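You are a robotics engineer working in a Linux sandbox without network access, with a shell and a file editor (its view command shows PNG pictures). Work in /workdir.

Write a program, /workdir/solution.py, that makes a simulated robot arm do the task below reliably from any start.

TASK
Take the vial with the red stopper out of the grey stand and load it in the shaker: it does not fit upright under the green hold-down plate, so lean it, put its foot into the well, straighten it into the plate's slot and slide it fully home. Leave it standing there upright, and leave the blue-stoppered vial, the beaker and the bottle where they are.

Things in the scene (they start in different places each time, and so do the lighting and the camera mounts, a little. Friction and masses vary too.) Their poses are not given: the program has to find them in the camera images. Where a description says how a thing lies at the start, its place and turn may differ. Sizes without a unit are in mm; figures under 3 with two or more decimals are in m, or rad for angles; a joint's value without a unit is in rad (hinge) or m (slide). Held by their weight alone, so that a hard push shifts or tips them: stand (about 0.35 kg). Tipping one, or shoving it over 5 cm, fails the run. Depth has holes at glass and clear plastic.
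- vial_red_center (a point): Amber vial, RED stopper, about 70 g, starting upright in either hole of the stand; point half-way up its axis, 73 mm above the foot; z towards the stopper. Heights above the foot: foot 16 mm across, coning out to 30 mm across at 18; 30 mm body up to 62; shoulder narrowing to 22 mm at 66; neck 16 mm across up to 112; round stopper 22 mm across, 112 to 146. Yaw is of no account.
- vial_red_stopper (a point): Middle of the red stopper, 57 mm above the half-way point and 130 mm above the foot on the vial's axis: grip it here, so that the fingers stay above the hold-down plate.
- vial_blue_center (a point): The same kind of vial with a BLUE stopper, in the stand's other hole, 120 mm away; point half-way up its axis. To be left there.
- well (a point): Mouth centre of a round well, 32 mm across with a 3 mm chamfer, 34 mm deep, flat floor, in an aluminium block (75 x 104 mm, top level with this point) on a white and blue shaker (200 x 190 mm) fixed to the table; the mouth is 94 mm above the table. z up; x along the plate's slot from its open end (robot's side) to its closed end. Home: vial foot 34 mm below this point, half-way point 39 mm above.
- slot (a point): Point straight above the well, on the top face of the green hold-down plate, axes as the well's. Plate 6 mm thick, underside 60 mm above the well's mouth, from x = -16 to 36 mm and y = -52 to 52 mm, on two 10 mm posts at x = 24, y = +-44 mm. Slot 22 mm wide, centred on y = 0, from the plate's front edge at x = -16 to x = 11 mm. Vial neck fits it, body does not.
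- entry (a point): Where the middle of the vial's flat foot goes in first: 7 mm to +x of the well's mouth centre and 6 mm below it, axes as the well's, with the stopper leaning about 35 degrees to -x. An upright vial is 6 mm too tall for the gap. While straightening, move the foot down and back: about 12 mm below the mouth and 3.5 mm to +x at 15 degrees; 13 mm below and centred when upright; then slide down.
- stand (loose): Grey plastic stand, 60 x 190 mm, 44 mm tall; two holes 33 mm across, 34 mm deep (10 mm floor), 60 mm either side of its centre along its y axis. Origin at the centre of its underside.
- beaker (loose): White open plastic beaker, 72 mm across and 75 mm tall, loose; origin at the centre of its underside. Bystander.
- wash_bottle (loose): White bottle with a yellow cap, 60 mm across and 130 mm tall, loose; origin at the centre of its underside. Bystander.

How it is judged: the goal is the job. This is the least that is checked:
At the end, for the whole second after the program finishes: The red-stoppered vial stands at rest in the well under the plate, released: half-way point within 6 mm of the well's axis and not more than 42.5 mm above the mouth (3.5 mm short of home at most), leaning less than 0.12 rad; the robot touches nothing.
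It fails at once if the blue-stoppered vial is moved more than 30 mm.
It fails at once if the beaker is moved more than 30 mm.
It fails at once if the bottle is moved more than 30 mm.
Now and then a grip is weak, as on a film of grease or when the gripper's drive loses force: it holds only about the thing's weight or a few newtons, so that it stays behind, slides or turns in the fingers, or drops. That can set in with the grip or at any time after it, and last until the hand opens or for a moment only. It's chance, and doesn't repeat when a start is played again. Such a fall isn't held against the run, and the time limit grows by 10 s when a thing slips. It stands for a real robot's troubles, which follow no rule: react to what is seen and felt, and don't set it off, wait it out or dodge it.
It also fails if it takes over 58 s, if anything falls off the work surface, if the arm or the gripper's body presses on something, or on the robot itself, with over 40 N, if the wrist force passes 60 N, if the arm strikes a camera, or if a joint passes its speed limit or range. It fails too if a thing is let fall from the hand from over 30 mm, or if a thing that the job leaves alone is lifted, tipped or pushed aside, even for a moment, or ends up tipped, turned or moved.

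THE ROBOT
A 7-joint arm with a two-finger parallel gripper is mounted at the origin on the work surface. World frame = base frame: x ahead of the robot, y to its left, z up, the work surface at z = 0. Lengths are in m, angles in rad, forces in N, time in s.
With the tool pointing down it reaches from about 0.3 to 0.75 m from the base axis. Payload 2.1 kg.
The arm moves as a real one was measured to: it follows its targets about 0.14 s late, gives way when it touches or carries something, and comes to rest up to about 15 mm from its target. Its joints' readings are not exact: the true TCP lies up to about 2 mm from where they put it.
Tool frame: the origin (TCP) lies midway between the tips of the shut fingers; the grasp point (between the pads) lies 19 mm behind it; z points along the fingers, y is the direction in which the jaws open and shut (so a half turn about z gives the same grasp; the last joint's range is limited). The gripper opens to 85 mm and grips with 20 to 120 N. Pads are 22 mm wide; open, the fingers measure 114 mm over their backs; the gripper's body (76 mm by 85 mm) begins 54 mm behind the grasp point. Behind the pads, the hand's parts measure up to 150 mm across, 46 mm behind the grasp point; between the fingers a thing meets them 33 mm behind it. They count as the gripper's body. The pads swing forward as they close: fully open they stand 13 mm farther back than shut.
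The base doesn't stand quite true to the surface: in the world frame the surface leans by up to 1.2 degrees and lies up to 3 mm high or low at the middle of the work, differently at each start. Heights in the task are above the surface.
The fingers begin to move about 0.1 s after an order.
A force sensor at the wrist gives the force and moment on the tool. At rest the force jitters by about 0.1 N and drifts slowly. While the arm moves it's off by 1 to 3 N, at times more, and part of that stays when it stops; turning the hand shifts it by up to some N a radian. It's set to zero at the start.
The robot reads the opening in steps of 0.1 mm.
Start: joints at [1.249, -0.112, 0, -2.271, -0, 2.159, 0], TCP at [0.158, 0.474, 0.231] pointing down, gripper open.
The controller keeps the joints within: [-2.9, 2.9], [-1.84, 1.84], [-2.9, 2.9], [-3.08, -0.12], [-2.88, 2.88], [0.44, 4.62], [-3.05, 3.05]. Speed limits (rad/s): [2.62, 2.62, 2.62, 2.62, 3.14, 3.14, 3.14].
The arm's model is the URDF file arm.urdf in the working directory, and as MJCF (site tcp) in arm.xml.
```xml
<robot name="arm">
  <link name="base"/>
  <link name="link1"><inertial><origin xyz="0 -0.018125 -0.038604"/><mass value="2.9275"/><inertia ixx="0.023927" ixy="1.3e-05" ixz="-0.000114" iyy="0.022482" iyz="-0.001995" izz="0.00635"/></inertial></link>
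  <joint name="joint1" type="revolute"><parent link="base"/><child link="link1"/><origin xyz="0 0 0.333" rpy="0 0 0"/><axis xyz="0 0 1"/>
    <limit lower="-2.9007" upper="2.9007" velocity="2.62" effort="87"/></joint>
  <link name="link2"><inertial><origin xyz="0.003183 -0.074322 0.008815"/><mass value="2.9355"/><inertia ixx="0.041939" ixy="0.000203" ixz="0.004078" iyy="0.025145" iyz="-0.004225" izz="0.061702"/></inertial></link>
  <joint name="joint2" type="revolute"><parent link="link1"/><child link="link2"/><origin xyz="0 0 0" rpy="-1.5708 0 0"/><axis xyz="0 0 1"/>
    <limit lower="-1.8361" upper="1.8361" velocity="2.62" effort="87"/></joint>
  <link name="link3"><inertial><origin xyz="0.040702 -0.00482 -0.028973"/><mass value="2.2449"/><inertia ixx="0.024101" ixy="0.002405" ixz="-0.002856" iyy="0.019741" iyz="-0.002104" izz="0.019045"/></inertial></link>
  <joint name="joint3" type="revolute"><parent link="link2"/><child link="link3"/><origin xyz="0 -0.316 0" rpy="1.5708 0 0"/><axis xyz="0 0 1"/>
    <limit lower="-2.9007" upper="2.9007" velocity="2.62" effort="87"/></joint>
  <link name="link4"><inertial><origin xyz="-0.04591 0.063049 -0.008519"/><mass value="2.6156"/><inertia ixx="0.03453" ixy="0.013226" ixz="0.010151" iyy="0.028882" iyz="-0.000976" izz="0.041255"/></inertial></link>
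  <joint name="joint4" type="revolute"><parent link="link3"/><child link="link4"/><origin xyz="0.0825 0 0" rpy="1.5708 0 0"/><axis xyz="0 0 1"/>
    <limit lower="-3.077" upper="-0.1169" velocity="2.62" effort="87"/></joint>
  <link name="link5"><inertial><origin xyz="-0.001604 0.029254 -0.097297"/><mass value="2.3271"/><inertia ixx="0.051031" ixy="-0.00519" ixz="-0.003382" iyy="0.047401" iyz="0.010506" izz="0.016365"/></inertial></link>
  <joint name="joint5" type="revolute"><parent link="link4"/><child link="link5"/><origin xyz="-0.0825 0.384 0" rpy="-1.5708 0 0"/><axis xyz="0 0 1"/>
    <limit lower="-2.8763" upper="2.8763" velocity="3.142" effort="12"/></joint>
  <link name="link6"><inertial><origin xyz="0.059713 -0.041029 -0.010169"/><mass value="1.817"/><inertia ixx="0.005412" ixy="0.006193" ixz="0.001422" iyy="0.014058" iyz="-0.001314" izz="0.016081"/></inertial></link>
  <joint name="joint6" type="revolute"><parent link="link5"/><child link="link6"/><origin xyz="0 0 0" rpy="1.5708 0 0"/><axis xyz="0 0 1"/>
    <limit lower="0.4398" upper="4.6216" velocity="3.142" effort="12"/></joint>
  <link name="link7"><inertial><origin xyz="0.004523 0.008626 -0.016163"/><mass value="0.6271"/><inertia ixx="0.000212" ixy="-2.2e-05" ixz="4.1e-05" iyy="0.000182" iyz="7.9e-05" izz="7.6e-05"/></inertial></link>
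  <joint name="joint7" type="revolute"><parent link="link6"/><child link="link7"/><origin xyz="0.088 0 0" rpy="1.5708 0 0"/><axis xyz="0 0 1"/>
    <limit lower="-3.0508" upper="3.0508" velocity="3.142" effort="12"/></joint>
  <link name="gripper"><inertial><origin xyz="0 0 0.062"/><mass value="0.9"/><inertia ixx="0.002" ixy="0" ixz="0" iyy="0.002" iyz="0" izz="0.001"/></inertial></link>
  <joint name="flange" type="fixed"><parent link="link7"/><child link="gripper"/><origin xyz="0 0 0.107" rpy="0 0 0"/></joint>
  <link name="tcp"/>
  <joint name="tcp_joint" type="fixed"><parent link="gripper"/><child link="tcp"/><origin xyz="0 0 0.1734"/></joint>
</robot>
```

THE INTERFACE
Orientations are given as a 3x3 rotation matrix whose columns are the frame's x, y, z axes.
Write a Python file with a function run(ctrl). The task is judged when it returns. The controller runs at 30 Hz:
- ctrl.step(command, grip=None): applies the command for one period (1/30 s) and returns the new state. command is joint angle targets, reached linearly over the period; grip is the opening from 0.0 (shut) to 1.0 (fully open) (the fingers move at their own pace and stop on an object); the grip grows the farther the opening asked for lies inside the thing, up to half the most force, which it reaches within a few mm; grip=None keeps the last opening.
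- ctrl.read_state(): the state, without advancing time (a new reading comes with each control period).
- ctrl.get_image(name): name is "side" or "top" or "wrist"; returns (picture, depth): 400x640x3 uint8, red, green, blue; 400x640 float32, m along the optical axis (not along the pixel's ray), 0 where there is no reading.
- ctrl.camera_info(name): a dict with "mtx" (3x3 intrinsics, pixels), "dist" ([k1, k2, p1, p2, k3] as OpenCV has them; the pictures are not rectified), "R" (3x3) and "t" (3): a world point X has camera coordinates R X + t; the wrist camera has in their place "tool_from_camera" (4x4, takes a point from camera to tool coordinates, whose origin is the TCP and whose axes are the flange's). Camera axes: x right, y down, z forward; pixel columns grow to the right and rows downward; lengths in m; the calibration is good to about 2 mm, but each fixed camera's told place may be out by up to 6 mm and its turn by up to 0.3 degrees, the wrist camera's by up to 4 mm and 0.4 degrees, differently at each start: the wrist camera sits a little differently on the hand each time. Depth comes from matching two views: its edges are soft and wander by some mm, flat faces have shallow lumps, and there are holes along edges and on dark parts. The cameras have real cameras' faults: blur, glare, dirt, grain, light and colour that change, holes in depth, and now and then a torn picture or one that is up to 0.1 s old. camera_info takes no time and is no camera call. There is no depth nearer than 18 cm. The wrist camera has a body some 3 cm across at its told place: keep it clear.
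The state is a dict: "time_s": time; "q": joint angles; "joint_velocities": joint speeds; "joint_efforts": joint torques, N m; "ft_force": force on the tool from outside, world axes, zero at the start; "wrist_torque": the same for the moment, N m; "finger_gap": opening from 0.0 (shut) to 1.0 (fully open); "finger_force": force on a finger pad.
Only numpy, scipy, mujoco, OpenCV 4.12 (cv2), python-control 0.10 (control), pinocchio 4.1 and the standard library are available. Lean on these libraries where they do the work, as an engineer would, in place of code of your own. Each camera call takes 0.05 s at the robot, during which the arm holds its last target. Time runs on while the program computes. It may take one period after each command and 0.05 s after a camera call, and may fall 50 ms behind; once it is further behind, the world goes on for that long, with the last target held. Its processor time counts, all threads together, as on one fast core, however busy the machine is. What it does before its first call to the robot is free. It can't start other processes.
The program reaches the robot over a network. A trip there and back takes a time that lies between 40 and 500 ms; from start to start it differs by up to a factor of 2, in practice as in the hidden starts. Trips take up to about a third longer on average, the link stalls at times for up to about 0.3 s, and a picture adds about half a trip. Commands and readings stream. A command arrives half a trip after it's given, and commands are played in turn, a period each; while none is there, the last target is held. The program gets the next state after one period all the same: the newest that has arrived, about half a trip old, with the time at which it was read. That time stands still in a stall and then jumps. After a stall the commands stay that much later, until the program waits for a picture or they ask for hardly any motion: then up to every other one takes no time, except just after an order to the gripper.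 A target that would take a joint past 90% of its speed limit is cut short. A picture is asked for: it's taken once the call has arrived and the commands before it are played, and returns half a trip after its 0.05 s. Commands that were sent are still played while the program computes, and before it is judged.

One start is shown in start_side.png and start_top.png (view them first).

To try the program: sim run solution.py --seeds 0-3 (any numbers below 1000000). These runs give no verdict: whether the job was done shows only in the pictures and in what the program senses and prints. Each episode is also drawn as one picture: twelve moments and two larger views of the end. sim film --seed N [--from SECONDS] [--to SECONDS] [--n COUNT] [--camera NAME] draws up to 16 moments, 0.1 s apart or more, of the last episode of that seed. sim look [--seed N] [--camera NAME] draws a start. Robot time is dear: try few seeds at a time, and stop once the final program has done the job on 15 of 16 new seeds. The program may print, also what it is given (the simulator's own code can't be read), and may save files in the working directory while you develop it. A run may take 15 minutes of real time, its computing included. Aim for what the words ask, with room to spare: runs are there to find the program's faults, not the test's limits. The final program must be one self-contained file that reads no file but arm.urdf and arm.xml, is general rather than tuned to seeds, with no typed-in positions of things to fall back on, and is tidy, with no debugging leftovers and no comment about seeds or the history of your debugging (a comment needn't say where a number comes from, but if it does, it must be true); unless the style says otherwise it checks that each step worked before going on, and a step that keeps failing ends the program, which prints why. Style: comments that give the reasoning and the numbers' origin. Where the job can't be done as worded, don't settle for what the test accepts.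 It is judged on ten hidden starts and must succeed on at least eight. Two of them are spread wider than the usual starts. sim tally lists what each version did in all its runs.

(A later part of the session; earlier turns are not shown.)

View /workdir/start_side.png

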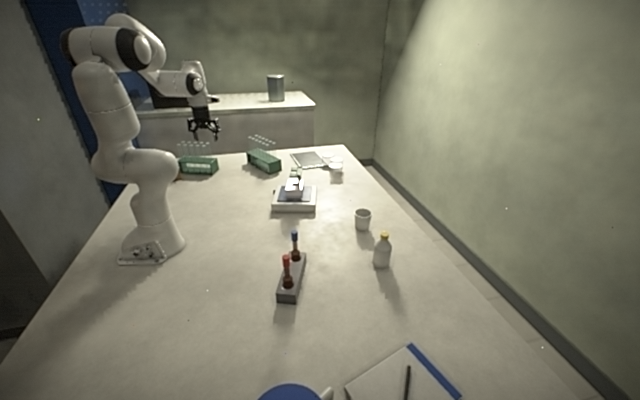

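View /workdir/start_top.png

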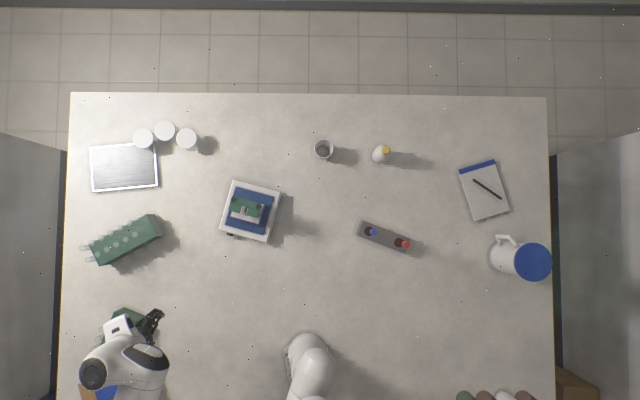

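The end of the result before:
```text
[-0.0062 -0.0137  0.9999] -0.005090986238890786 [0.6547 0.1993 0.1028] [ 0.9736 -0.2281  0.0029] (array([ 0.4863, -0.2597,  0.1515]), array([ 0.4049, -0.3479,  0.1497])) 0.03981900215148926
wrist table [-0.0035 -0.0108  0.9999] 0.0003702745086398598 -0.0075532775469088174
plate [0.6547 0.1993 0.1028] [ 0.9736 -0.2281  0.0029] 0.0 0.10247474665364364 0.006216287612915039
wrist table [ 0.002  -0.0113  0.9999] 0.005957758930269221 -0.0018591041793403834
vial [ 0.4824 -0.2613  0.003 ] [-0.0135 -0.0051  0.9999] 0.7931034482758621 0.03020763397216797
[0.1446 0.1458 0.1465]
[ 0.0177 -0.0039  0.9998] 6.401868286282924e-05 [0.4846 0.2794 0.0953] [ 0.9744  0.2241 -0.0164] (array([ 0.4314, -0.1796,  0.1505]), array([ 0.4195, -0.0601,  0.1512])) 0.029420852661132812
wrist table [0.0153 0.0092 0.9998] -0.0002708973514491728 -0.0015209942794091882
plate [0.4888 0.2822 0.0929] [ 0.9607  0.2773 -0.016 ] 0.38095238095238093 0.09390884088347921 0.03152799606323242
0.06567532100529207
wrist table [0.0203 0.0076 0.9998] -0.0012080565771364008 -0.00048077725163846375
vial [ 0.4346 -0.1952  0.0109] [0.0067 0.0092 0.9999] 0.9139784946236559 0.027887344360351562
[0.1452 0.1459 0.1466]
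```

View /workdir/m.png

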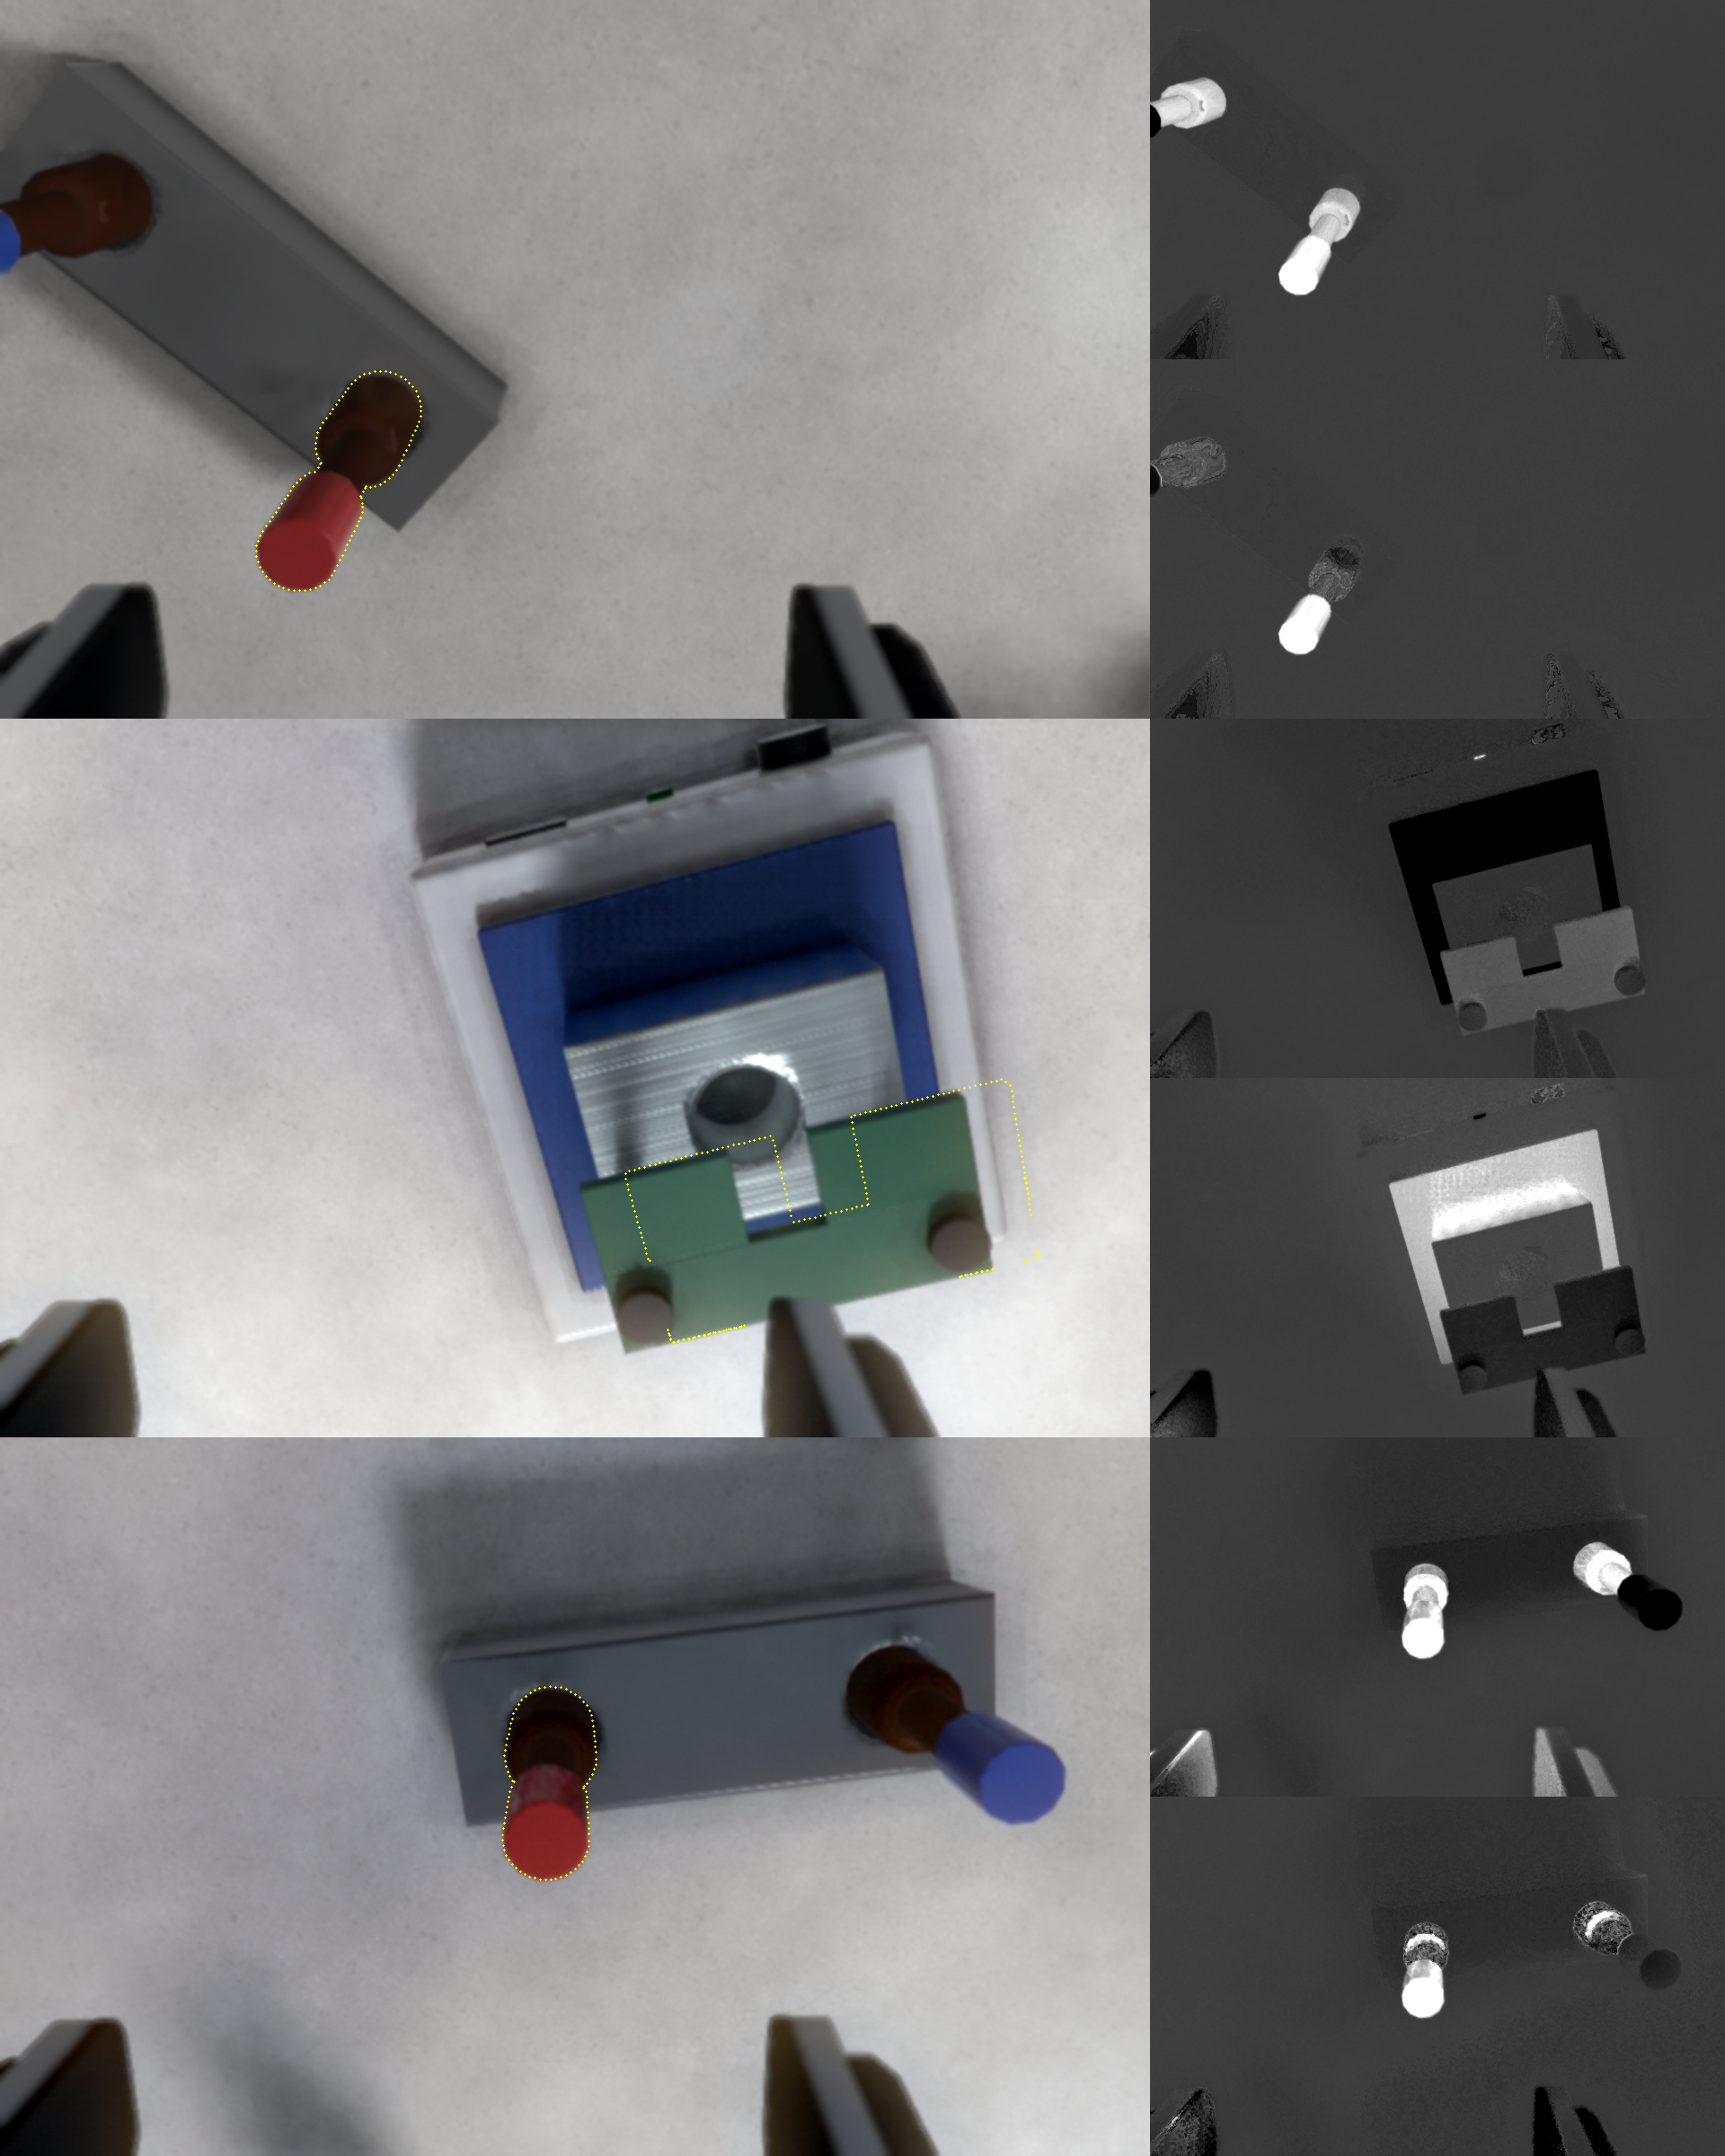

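```bash
cd /workdir; cat >> src/c_vision.py <<'E'

def fit_plate(view, guess, screens, spread, turn):
    """The well's pose from the plate's outline. Its tilt is held close to the guess's."""
    screens = screens + [apply(guess, head) for head in POST_HEADS]
    sigma = [spread, spread, spread, 0.003, 0.003, turn]
    return fit_outline(view, "green", PLATE, guess, PLATE_MIDDLE, sigma, screens)


def jaw_midplane(view, tool, gap):
    """Tool y at which the picture shows the middle of the open jaws, or None if unclear.

    It should be 0; what it is instead is the sideways error of the camera's mount.
    """
    tips = [apply(tool, np.c_[np.linspace(0, 8, 12), np.full(12, side * gap / 2 / MM), np.full(12, -13)] * MM)
            for side in (1, -1)]
    grey, steps, seen = view.rgb.sum(2), np.arange(-30, 30.1, 0.25), []
    for tip, inward in zip(tips, (1, -1)):
        pixels = view.project(tip)
        columns = pixels[:, :1] + inward * steps
        profile = map_coordinates(grey, [np.broadcast_to(pixels[:, 1:], columns.shape), columns],
                                  order=1, mode="nearest")
        rise = gaussian_filter1d(profile, 6, axis=1, order=1)       # dark finger to light table
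        offsets = steps[np.argmax(rise, axis=1)]
        if np.ptp(offsets) > 3:
            return None
        ray = view.rays(pixels.mean(0) + [inward * np.median(offsets), 0])[0]
        seen.append(ray @ tool[:3, :3])
    # Both tips are at the same depth, which follows from their known distance.
    depth = gap / (seen[0][1] - seen[1][1])
    expected = apply(inv(view.camera), tips[0].mean(0))[2]
    if abs(depth - expected) > 8 * MM:
        return None
    return apply(inv(tool), view.eye)[1] + depth * (seen[0][1] + seen[1][1]) / 2

E
cat > src/d_job.py <<'E'

# ------------------------------------------------------------------- the job

# Foot x, foot z (mm, well frame), lean (degrees), seconds to get there. These are
# the task's way-points, moved to where the vial's outline clears rim and plate
# best: by about 3 mm all the way.
APPROACH = (-15, 20, 34)
WAY_IN = [(-3, 10, 34, 0.6), (6.5, -5, 34, 0.9)]
STRAIGHTEN = [(5, -8, 25, 0.7), (3.5, -11, 15, 0.6), (0, -13, 0, 1.1)]

CARRY_HEIGHT = 120 * MM     # of the foot: about that of the approach point
GRASP_POINT = np.array([0, 0, GRIP_HEIGHT])
GRASP_OPENING = 55 * MM
RELEASE_OPENING = 42 * MM
GOOD_FIT = 0.6


class Slip(Exception):
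    """The vial is not in the fingers as it should be."""


def leaning(x, z, lean):
    """The vial's pose in the well's frame."""
    return pose([x * MM, 0, z * MM], rot("y", -lean * DEG))


def grasp(tilt):
    """vial_from_tool for a grip on the stopper, the wrist tilted towards the vial's +x."""
    return pose(GRASP_POINT, rot("y", tilt) @ FLIP) @ pose([0, 0, PAD_SETBACK])


def backed_off(tool, distance):
    return tool @ pose([0, 0, -distance])


class Job:
    def __init__(self, ctrl):
        self.ctrl = ctrl
        self.arm = Arm(ctrl)
        self.wrist = ctrl.camera_info("wrist")
        self.tool_from_camera = np.array(self.wrist["tool_from_camera"])
        self.centred = False

    def say(self, text):
        print(f"{self.arm.time:5.1f} s  {text}")

    def fixed_view(self, name):
        info = self.ctrl.camera_info(name)
        return View(*self.ctrl.get_image(name), info, inv(pose(info["t"], info["R"])))

    def wrist_view(self):
        self.arm.come_to_rest()
        picture, depth = self.ctrl.get_image("wrist")
        self.arm.state = self.ctrl.read_state()
        tool = self.arm.tool
        view = View(picture, depth, self.wrist, tool @ self.tool_from_camera)
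        if not self.centred and self.arm.gap > FULL_OPENING - MM:
            off = jaw_midplane(view, tool, FULL_OPENING)
            self.say(f"jaw {off}")
            if off is not None:
                self.tool_from_camera[1, 3] -= off
                self.centred = True
                view = View(picture, depth, self.wrist, tool @ self.tool_from_camera)
        return view

    def fingers(self):
        return [apply(self.arm.tool, block) for block in finger_blocks(self.arm.gap)]

    def survey(self):
        for _ in range(4):
            view = self.fixed_view("top")
            cloud = view.whole_cloud(3)
            self.table = Table(cloud[::4])
            self.well, stoppers = spot_shaker(view, self.table), spot_stoppers(view, self.table)
            if self.well is not None and stoppers:
                break
        else:
            raise Failure("the top camera does not show both the shaker and the two vials")
        red, blue = stoppers
        self.stand_hole = self.table.at(red, STAND_FLOOR)
        heights = self.table.height(cloud)
        tall = cloud[(heights > 60 * MM) & (heights < 0.25)]
        for known, radius in ((red, 40 * MM), (self.well[:3, 3], 150 * MM)):
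            tall = tall[np.linalg.norm((tall - known)[:, :2], axis=1) > radius]
        self.obstacles = np.vstack([tall, blue])[:, :2]

    def measure_shaker(self):
        for _ in range(3):
            self.arm.swing(self.well @ pose([0.02, 0.015, PLATE_TOP + 0.09], FLIP))
            view = self.wrist_view()
            table = Table(view.whole_cloud(8))
            guess = spot_shaker(view, table, least=5000)
            if guess is not None:
                well, quality = fit_plate(view, guess, self.fingers(), 5 * MM, 0.1)
                self.say(f"well {well[:3,3]} {well[:3,0]} {well[:3,2]} q {quality} h {table.height(well[:3,3])}")
                if quality > GOOD_FIT:
                    self.well = well
                    return
        raise Failure("the wrist camera cannot make out the hold-down plate")

    def choose_tilt(self):
        """Leaning towards the base folds the elbow; near it, a tilted grip leans the hand less."""
        for tilt in np.array([0, 6, 12, 18, 24]) * DEG:
            try:
                q = self.arm.ik(self.well @ leaning(*APPROACH) @ grasp(tilt), self.arm.ref, centring=0.3)
            except Failure:
                continue
            if q[3] > JOINT_LOW[3] + 0.17:
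                return tilt
        raise Failure("the shaker is out of the arm's reach for a leaning vial")

    def measure_standing(self):
        up = self.well[:3, 2]
        vial = pose(self.stand_hole, frame(up, self.stand_hole))
        for _ in range(3):
            self.arm.swing(backed_off(vial @ grasp(self.tilt), 0.105))
            view = self.wrist_view()
            table = Table(view.whole_cloud(8))
            for pixels in view.blobs("red", 0.12, 600)[:1]:
                top = view.at_height(pixels.mean(0), table, STAND_FLOOR + GRIP_HEIGHT)[0]
                guess = pose(table.at(top, STAND_FLOOR), frame(table.up, self.stand_hole))
                found, quality = fit_outline(view, "vial", VIAL, guess, GRASP_POINT,
                                             [5 * MM, 5 * MM, 0.5 * MM, 0.01, 0.01, 1e-3], self.fingers())
                self.say(f"vial {found[:3,3]} {found[:3,2]} q {quality}")
                if quality > GOOD_FIT:
                    self.stand_hole = found[:3, 3]
                    return found
        raise Failure("the wrist camera cannot make out the red vial")

    def measure_held(self, view):
        tool = self.arm.tool
        vial, quality = fit_outline(view, "vial", VIAL, tool @ self.held, GRASP_POINT,
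                                    [1.5 * MM, 2 * MM, 2 * MM, 0.02, 0.05, 1e-3], self.fingers())
        change = inv(tool @ self.held) @ vial
        self.say(f"held shift {(apply(change,GRASP_POINT)-GRASP_POINT)/MM} foot {change[:3,3]/MM} q {quality} gap {self.arm.gap/MM:.1f} F {self.arm.state['finger_force']:.1f}")
        if quality > GOOD_FIT:
            self.held = inv(tool) @ vial
        return quality

    def pick(self, vial):
        arm = self.arm
        arm.opening = GRASP_OPENING
        target = vial @ grasp(self.tilt)
        arm.move([backed_off(target, 0.045), target], [0.6, 0.7])
        arm.settle()
        self.say(f"grasp error {pose_error(target, arm.tool)/MM}")
        arm.opening = 0.0
        arm.hold(0.7)
        self.held = inv(arm.tool) @ vial
        arm.load = VIAL_WEIGHT
        up = self.well[:3, 2]
        arm.move([pose(up * 0.035) @ target, pose(up * (CARRY_HEIGHT - STAND_FLOOR)) @ target], [0.6, 0.6])
        self.measure_held(self.wrist_view())

    def carry(self, goal, way_out):
        """Takes the foot to goal along a curve that keeps clear of everything tall."""
        start = self.arm.target @ self.held
        a, b = start[:3, 3], goal[:3, 3]
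        plate = apply(self.well, box((-16, 36), (-52, -26, 0, 26, 52), (60,)))
        others, shaker = cKDTree(self.obstacles), cKDTree(plate[:, :2])

        def curve(bend, u):
            u = u[:, None]
            return ((1 - u) ** 3 * a + 3 * (1 - u) ** 2 * u * (a + bend)
                    + 3 * (1 - u) * u * u * (b + way_out) + u ** 3 * b)

        def cost(bend):
            points = curve(bend, np.linspace(0, 1, 40))[:, :2]
            crowding = np.maximum(0.08 - others.query(points)[0], 0).max()
            crowding += np.maximum(0.06 - shaker.query(points[:30])[0], 0).max()
            crowding += np.maximum(0.33 - np.hypot(*points.T), 0).max()
            return np.linalg.norm(np.diff(points, axis=0), axis=1).sum() + 20 * crowding

        bend = min((r * heading(yaw) for r in (0.08, 0.16, 0.28) for yaw in np.arange(16) * np.pi / 8), key=cost)
        length = np.linalg.norm(np.diff(curve(bend, np.linspace(0, 1, 40)), axis=0), axis=1).sum()
        u = ramp(1.0 + length / 0.35)
        turn = Slerp([0, 1], Rotation.from_matrix([start[:3, :3], goal[:3, :3]]))
        self.arm.follow([pose(p, R) @ inv(self.held) for p, R in zip(curve(bend, u), turn(u).as_matrix())])

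    def register(self):
        view = self.wrist_view()
        self.measure_held(view)
        vial = self.arm.tool @ self.held
        well, quality = fit_plate(view, self.well, self.fingers() + [apply(vial, s) for s in VIAL], 4 * MM, 0.01)
        self.say(f"well change {(inv(self.well)@well)[:3,3]/MM} q {quality}")
        if quality > GOOD_FIT:
            self.well = well
        rel = inv(self.well) @ vial
        self.say(f"foot {rel[:3,3]/MM} axis {rel[:3,2]} force {self.arm.force}")

    def tool_at(self, x, z, lean):
        return self.well @ leaning(x, z, lean) @ inv(self.held)

    def insert(self):
        arm = self.arm
        self.register()
        zero = arm.force
        stop = lambda: np.linalg.norm(arm.force - zero) > 12
        for way in (WAY_IN, STRAIGHTEN):
            arm.move([self.tool_at(*w[:3]) for w in way], [w[3] for w in way], stop)
            self.register()
        arm.move([self.tool_at(0, -30, 0), self.tool_at(0, -38, 0)], [0.9, 0.8], stop, learn=False)
        self.register()
        arm.opening, arm.load = RELEASE_OPENING, 0
        arm.hold(0.6)
        arm.move([backed_off(arm.target, 0.09)], [1.0])
        self.wrist_view()

    def do(self):
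        self.survey()
        self.measure_shaker()
        self.tilt = self.choose_tilt()
        self.say(f"tilt {self.tilt/DEG}")
        self.pick(self.measure_standing())
        self.carry(self.well @ leaning(*APPROACH), -0.12 * self.well[:3, 0])
        self.insert()


def run(ctrl):
    try:
        Job(ctrl).do()
    except Failure as why:
        print(f"Stopped: {why}.")
E
cat > src/rec.py <<'E'

_run = run
def run(ctrl):
    import pickle, time
    np.set_printoptions(precision=3, suppress=True, linewidth=160)
    out = {'log': [], 'pics': [], 'fits': [], 'info': {n: ctrl.camera_info(n) for n in ('top', 'side', 'wrist')}}
    class W:
        read_state = staticmethod(ctrl.read_state); camera_info = staticmethod(ctrl.camera_info)
        def step(s, c, g=None):
            st = ctrl.step(c, g); out['log'].append([np.array(c), g, st, None]); return st
        def get_image(s, n):
            im = ctrl.get_image(n); out['pics'].append((n, im, ctrl.read_state())); return im
    st0 = Arm._step
    def st(self, ref, *a, **k):
        st0(self, ref, *a, **k); out['log'][-1][3] = ref
    Arm._step = st
    global fit_outline
    f0 = fit_outline
    def f(view, colour, solids, guess, pivot, sigma, screens=(), *a, **k):
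        r = f0(view, colour, solids, guess, pivot, sigma, screens, *a, **k)
        out['fits'].append((len(out['pics']) - 1, view.camera, colour, solids, guess, screens, r, sigma)); return r
    fit_outline = f
    try:
        _run(W())
    finally:
        name = f'data/run_{int(time.time()*1000)%10**9}.pkl'; print(name)
        pickle.dump(out, open(name, 'wb')); Arm._step = st0; fit_outline = f0
E
cat > build.sh <<'E'
cat src/a_head.py src/b_arm.py src/c_vision.py src/d_job.py > solution.py; cat solution.py src/rec.py > dev.py
E
cat > show.py <<'E'
import pickle,sys,glob,os
from solution import *
import matplotlib; matplotlib.use('Agg'); import matplotlib.pyplot as plt
from probe import fk
f=glob.glob(f'data/run_*{sys.argv[1]}.pkl')[0];o=pickle.load(open(f,'rb'));ims=[]
for i,(n,(im,d),s) in enumerate(o['pics']):
    b=im[...,::-1].copy()
    for k,cam,col,sol,g,scr,(T,q),_ in o['fits']:
        if k==i:
            v=View(im,d,o['info'][n],cam);p,_=outline(v,T,sol,scr)
            for u in v.project(apply(T,p)) if len(p) else []: cv2.circle(b,tuple(u.round().astype(int)),0,(0,255,255) if q>.6 else (255,0,255),-1)
    cv2.putText(b,f"{i} {s['time_s']:.1f}",(5,20),0,.6,(0,0,255),2);ims.append(b)
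if len(sys.argv)>2: ims=eval('ims['+sys.argv[2]+']')
while len(ims)%3: ims.append(ims[0]*0)
M=np.vstack([np.hstack(ims[i:i+3]) for i in range(0,len(ims),3)])
L=o['log'];t=np.array([l[2]['time_s'] for l in L]);g=lambda n:np.array([l[2][n] for l in L])
fig,ax=plt.subplots(3,1,figsize=(19.2,6),sharex=True)
ft=lambda q:(lambda p,R:p+R[:,2]*.111)(*fk(q))
P=np.array([ft(q) for q in g('q')]);Rf=np.array([ft(l[3]) for l in L])
ax[0].plot(t[3:],(P[3:]-Rf[:-3])*1e3);ax[0].set_ylim(-6,6);ax[1].plot(t,g('ft_force'));ax[2].plot(t,g('finger_gap')*85,t,g('finger_force'))
for a in ax:a.grid()
plt.tight_layout();plt.savefig('p.png',dpi=100);cv2.imwrite('m.png',np.vstack([M,cv2.imread('p.png')]))
E
sh build.sh; sim run dev.py --seeds 1
```

```text
seed 1: ran (20.49 s, 0.23 s of it while the program computed)
  peaks (forces smoothed over 0.04 s; joint_speed as a share of its limit): {'wrist_N': 3.16, 'joint_speed': 0.42}
  printed:
      1.6 s  jaw 0.001685446934336251
      1.6 s  well [0.492 0.272 0.095] [ 0.963  0.27  -0.016] [0.015 0.008 1.   ] q 0.8294797687861272 h 0.09582846131046004
      1.6 s  tilt 0.0
      3.2 s  vial [ 0.434 -0.194  0.011] [0.016 0.01  1.   ] q 0.7478991596638656
      5.3 s  grasp error [-0.213  0.055 -1.603 -0.205  0.792  0.258]
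      7.5 s  held shift [ 0.242  0.07  -0.848] foot [-0.228 -0.209 -0.847] q 0.9896907216494846 gap 21.3 F 21.6
     10.5 s  held shift [-0.612 -0.019 -0.823] foot [-10.267  -0.153  -0.464] q 0.36036036036036034 gap 20.3 F 60.7
     10.5 s  well change [-1.399  2.345 -1.198] q 0.6185567010309279
     10.5 s  foot [-14.184  -4.178  21.237] axis [-0.558  0.004  0.83 ] force [-1.426 -0.288 -1.281]
     12.3 s  held shift [-0.694 -0.057 -0.712] foot [-9.062 -0.187 -0.442] q 0.32432432432432434 gap 20.3 F 60.8
     12.3 s  well change [-0.124  0.527 -0.204] q 0.7872340425531915
     12.3 s  foot [ 9.853 -0.437 -0.229] axis [-0.566 -0.     0.824] force [-0.285 -0.027  0.549]
     15.1 s  held shift [-0.523  0.052 -0.985] foot [-9.101 -0.195 -0.701] q 0.6605504587155964 gap 20.3 F 60.8
     15.1 s  well change [ 3.099 -1.381  2.829] q 0.7422680412371134
     15.1 s  foot [ -5.799   0.625 -16.13 ] axis [0.056 0.003 0.998] force [ 1.226 -0.454 -0.125]
     17.2 s  held shift [-0.203  0.09  -0.909] foot [ 0.115 -0.432 -0.908] q 0.5688073394495413 gap 20.3 F 61.0
     17.2 s  well change [ 0.799 -0.208 -1.372] q 0.8535353535353535
     17.2 s  foot [ -1.444   0.739 -36.496] axis [ 0.005 -0.001  1.   ] force [-1.445 -0.832  0.664]
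    data/run_217059675.pkl
seed 1 drawn, picture: /workdir/pics/film_5_1.png
1 run
```

```bash
cd /workdir; python show.py 217059675
```

View /workdir/m.png

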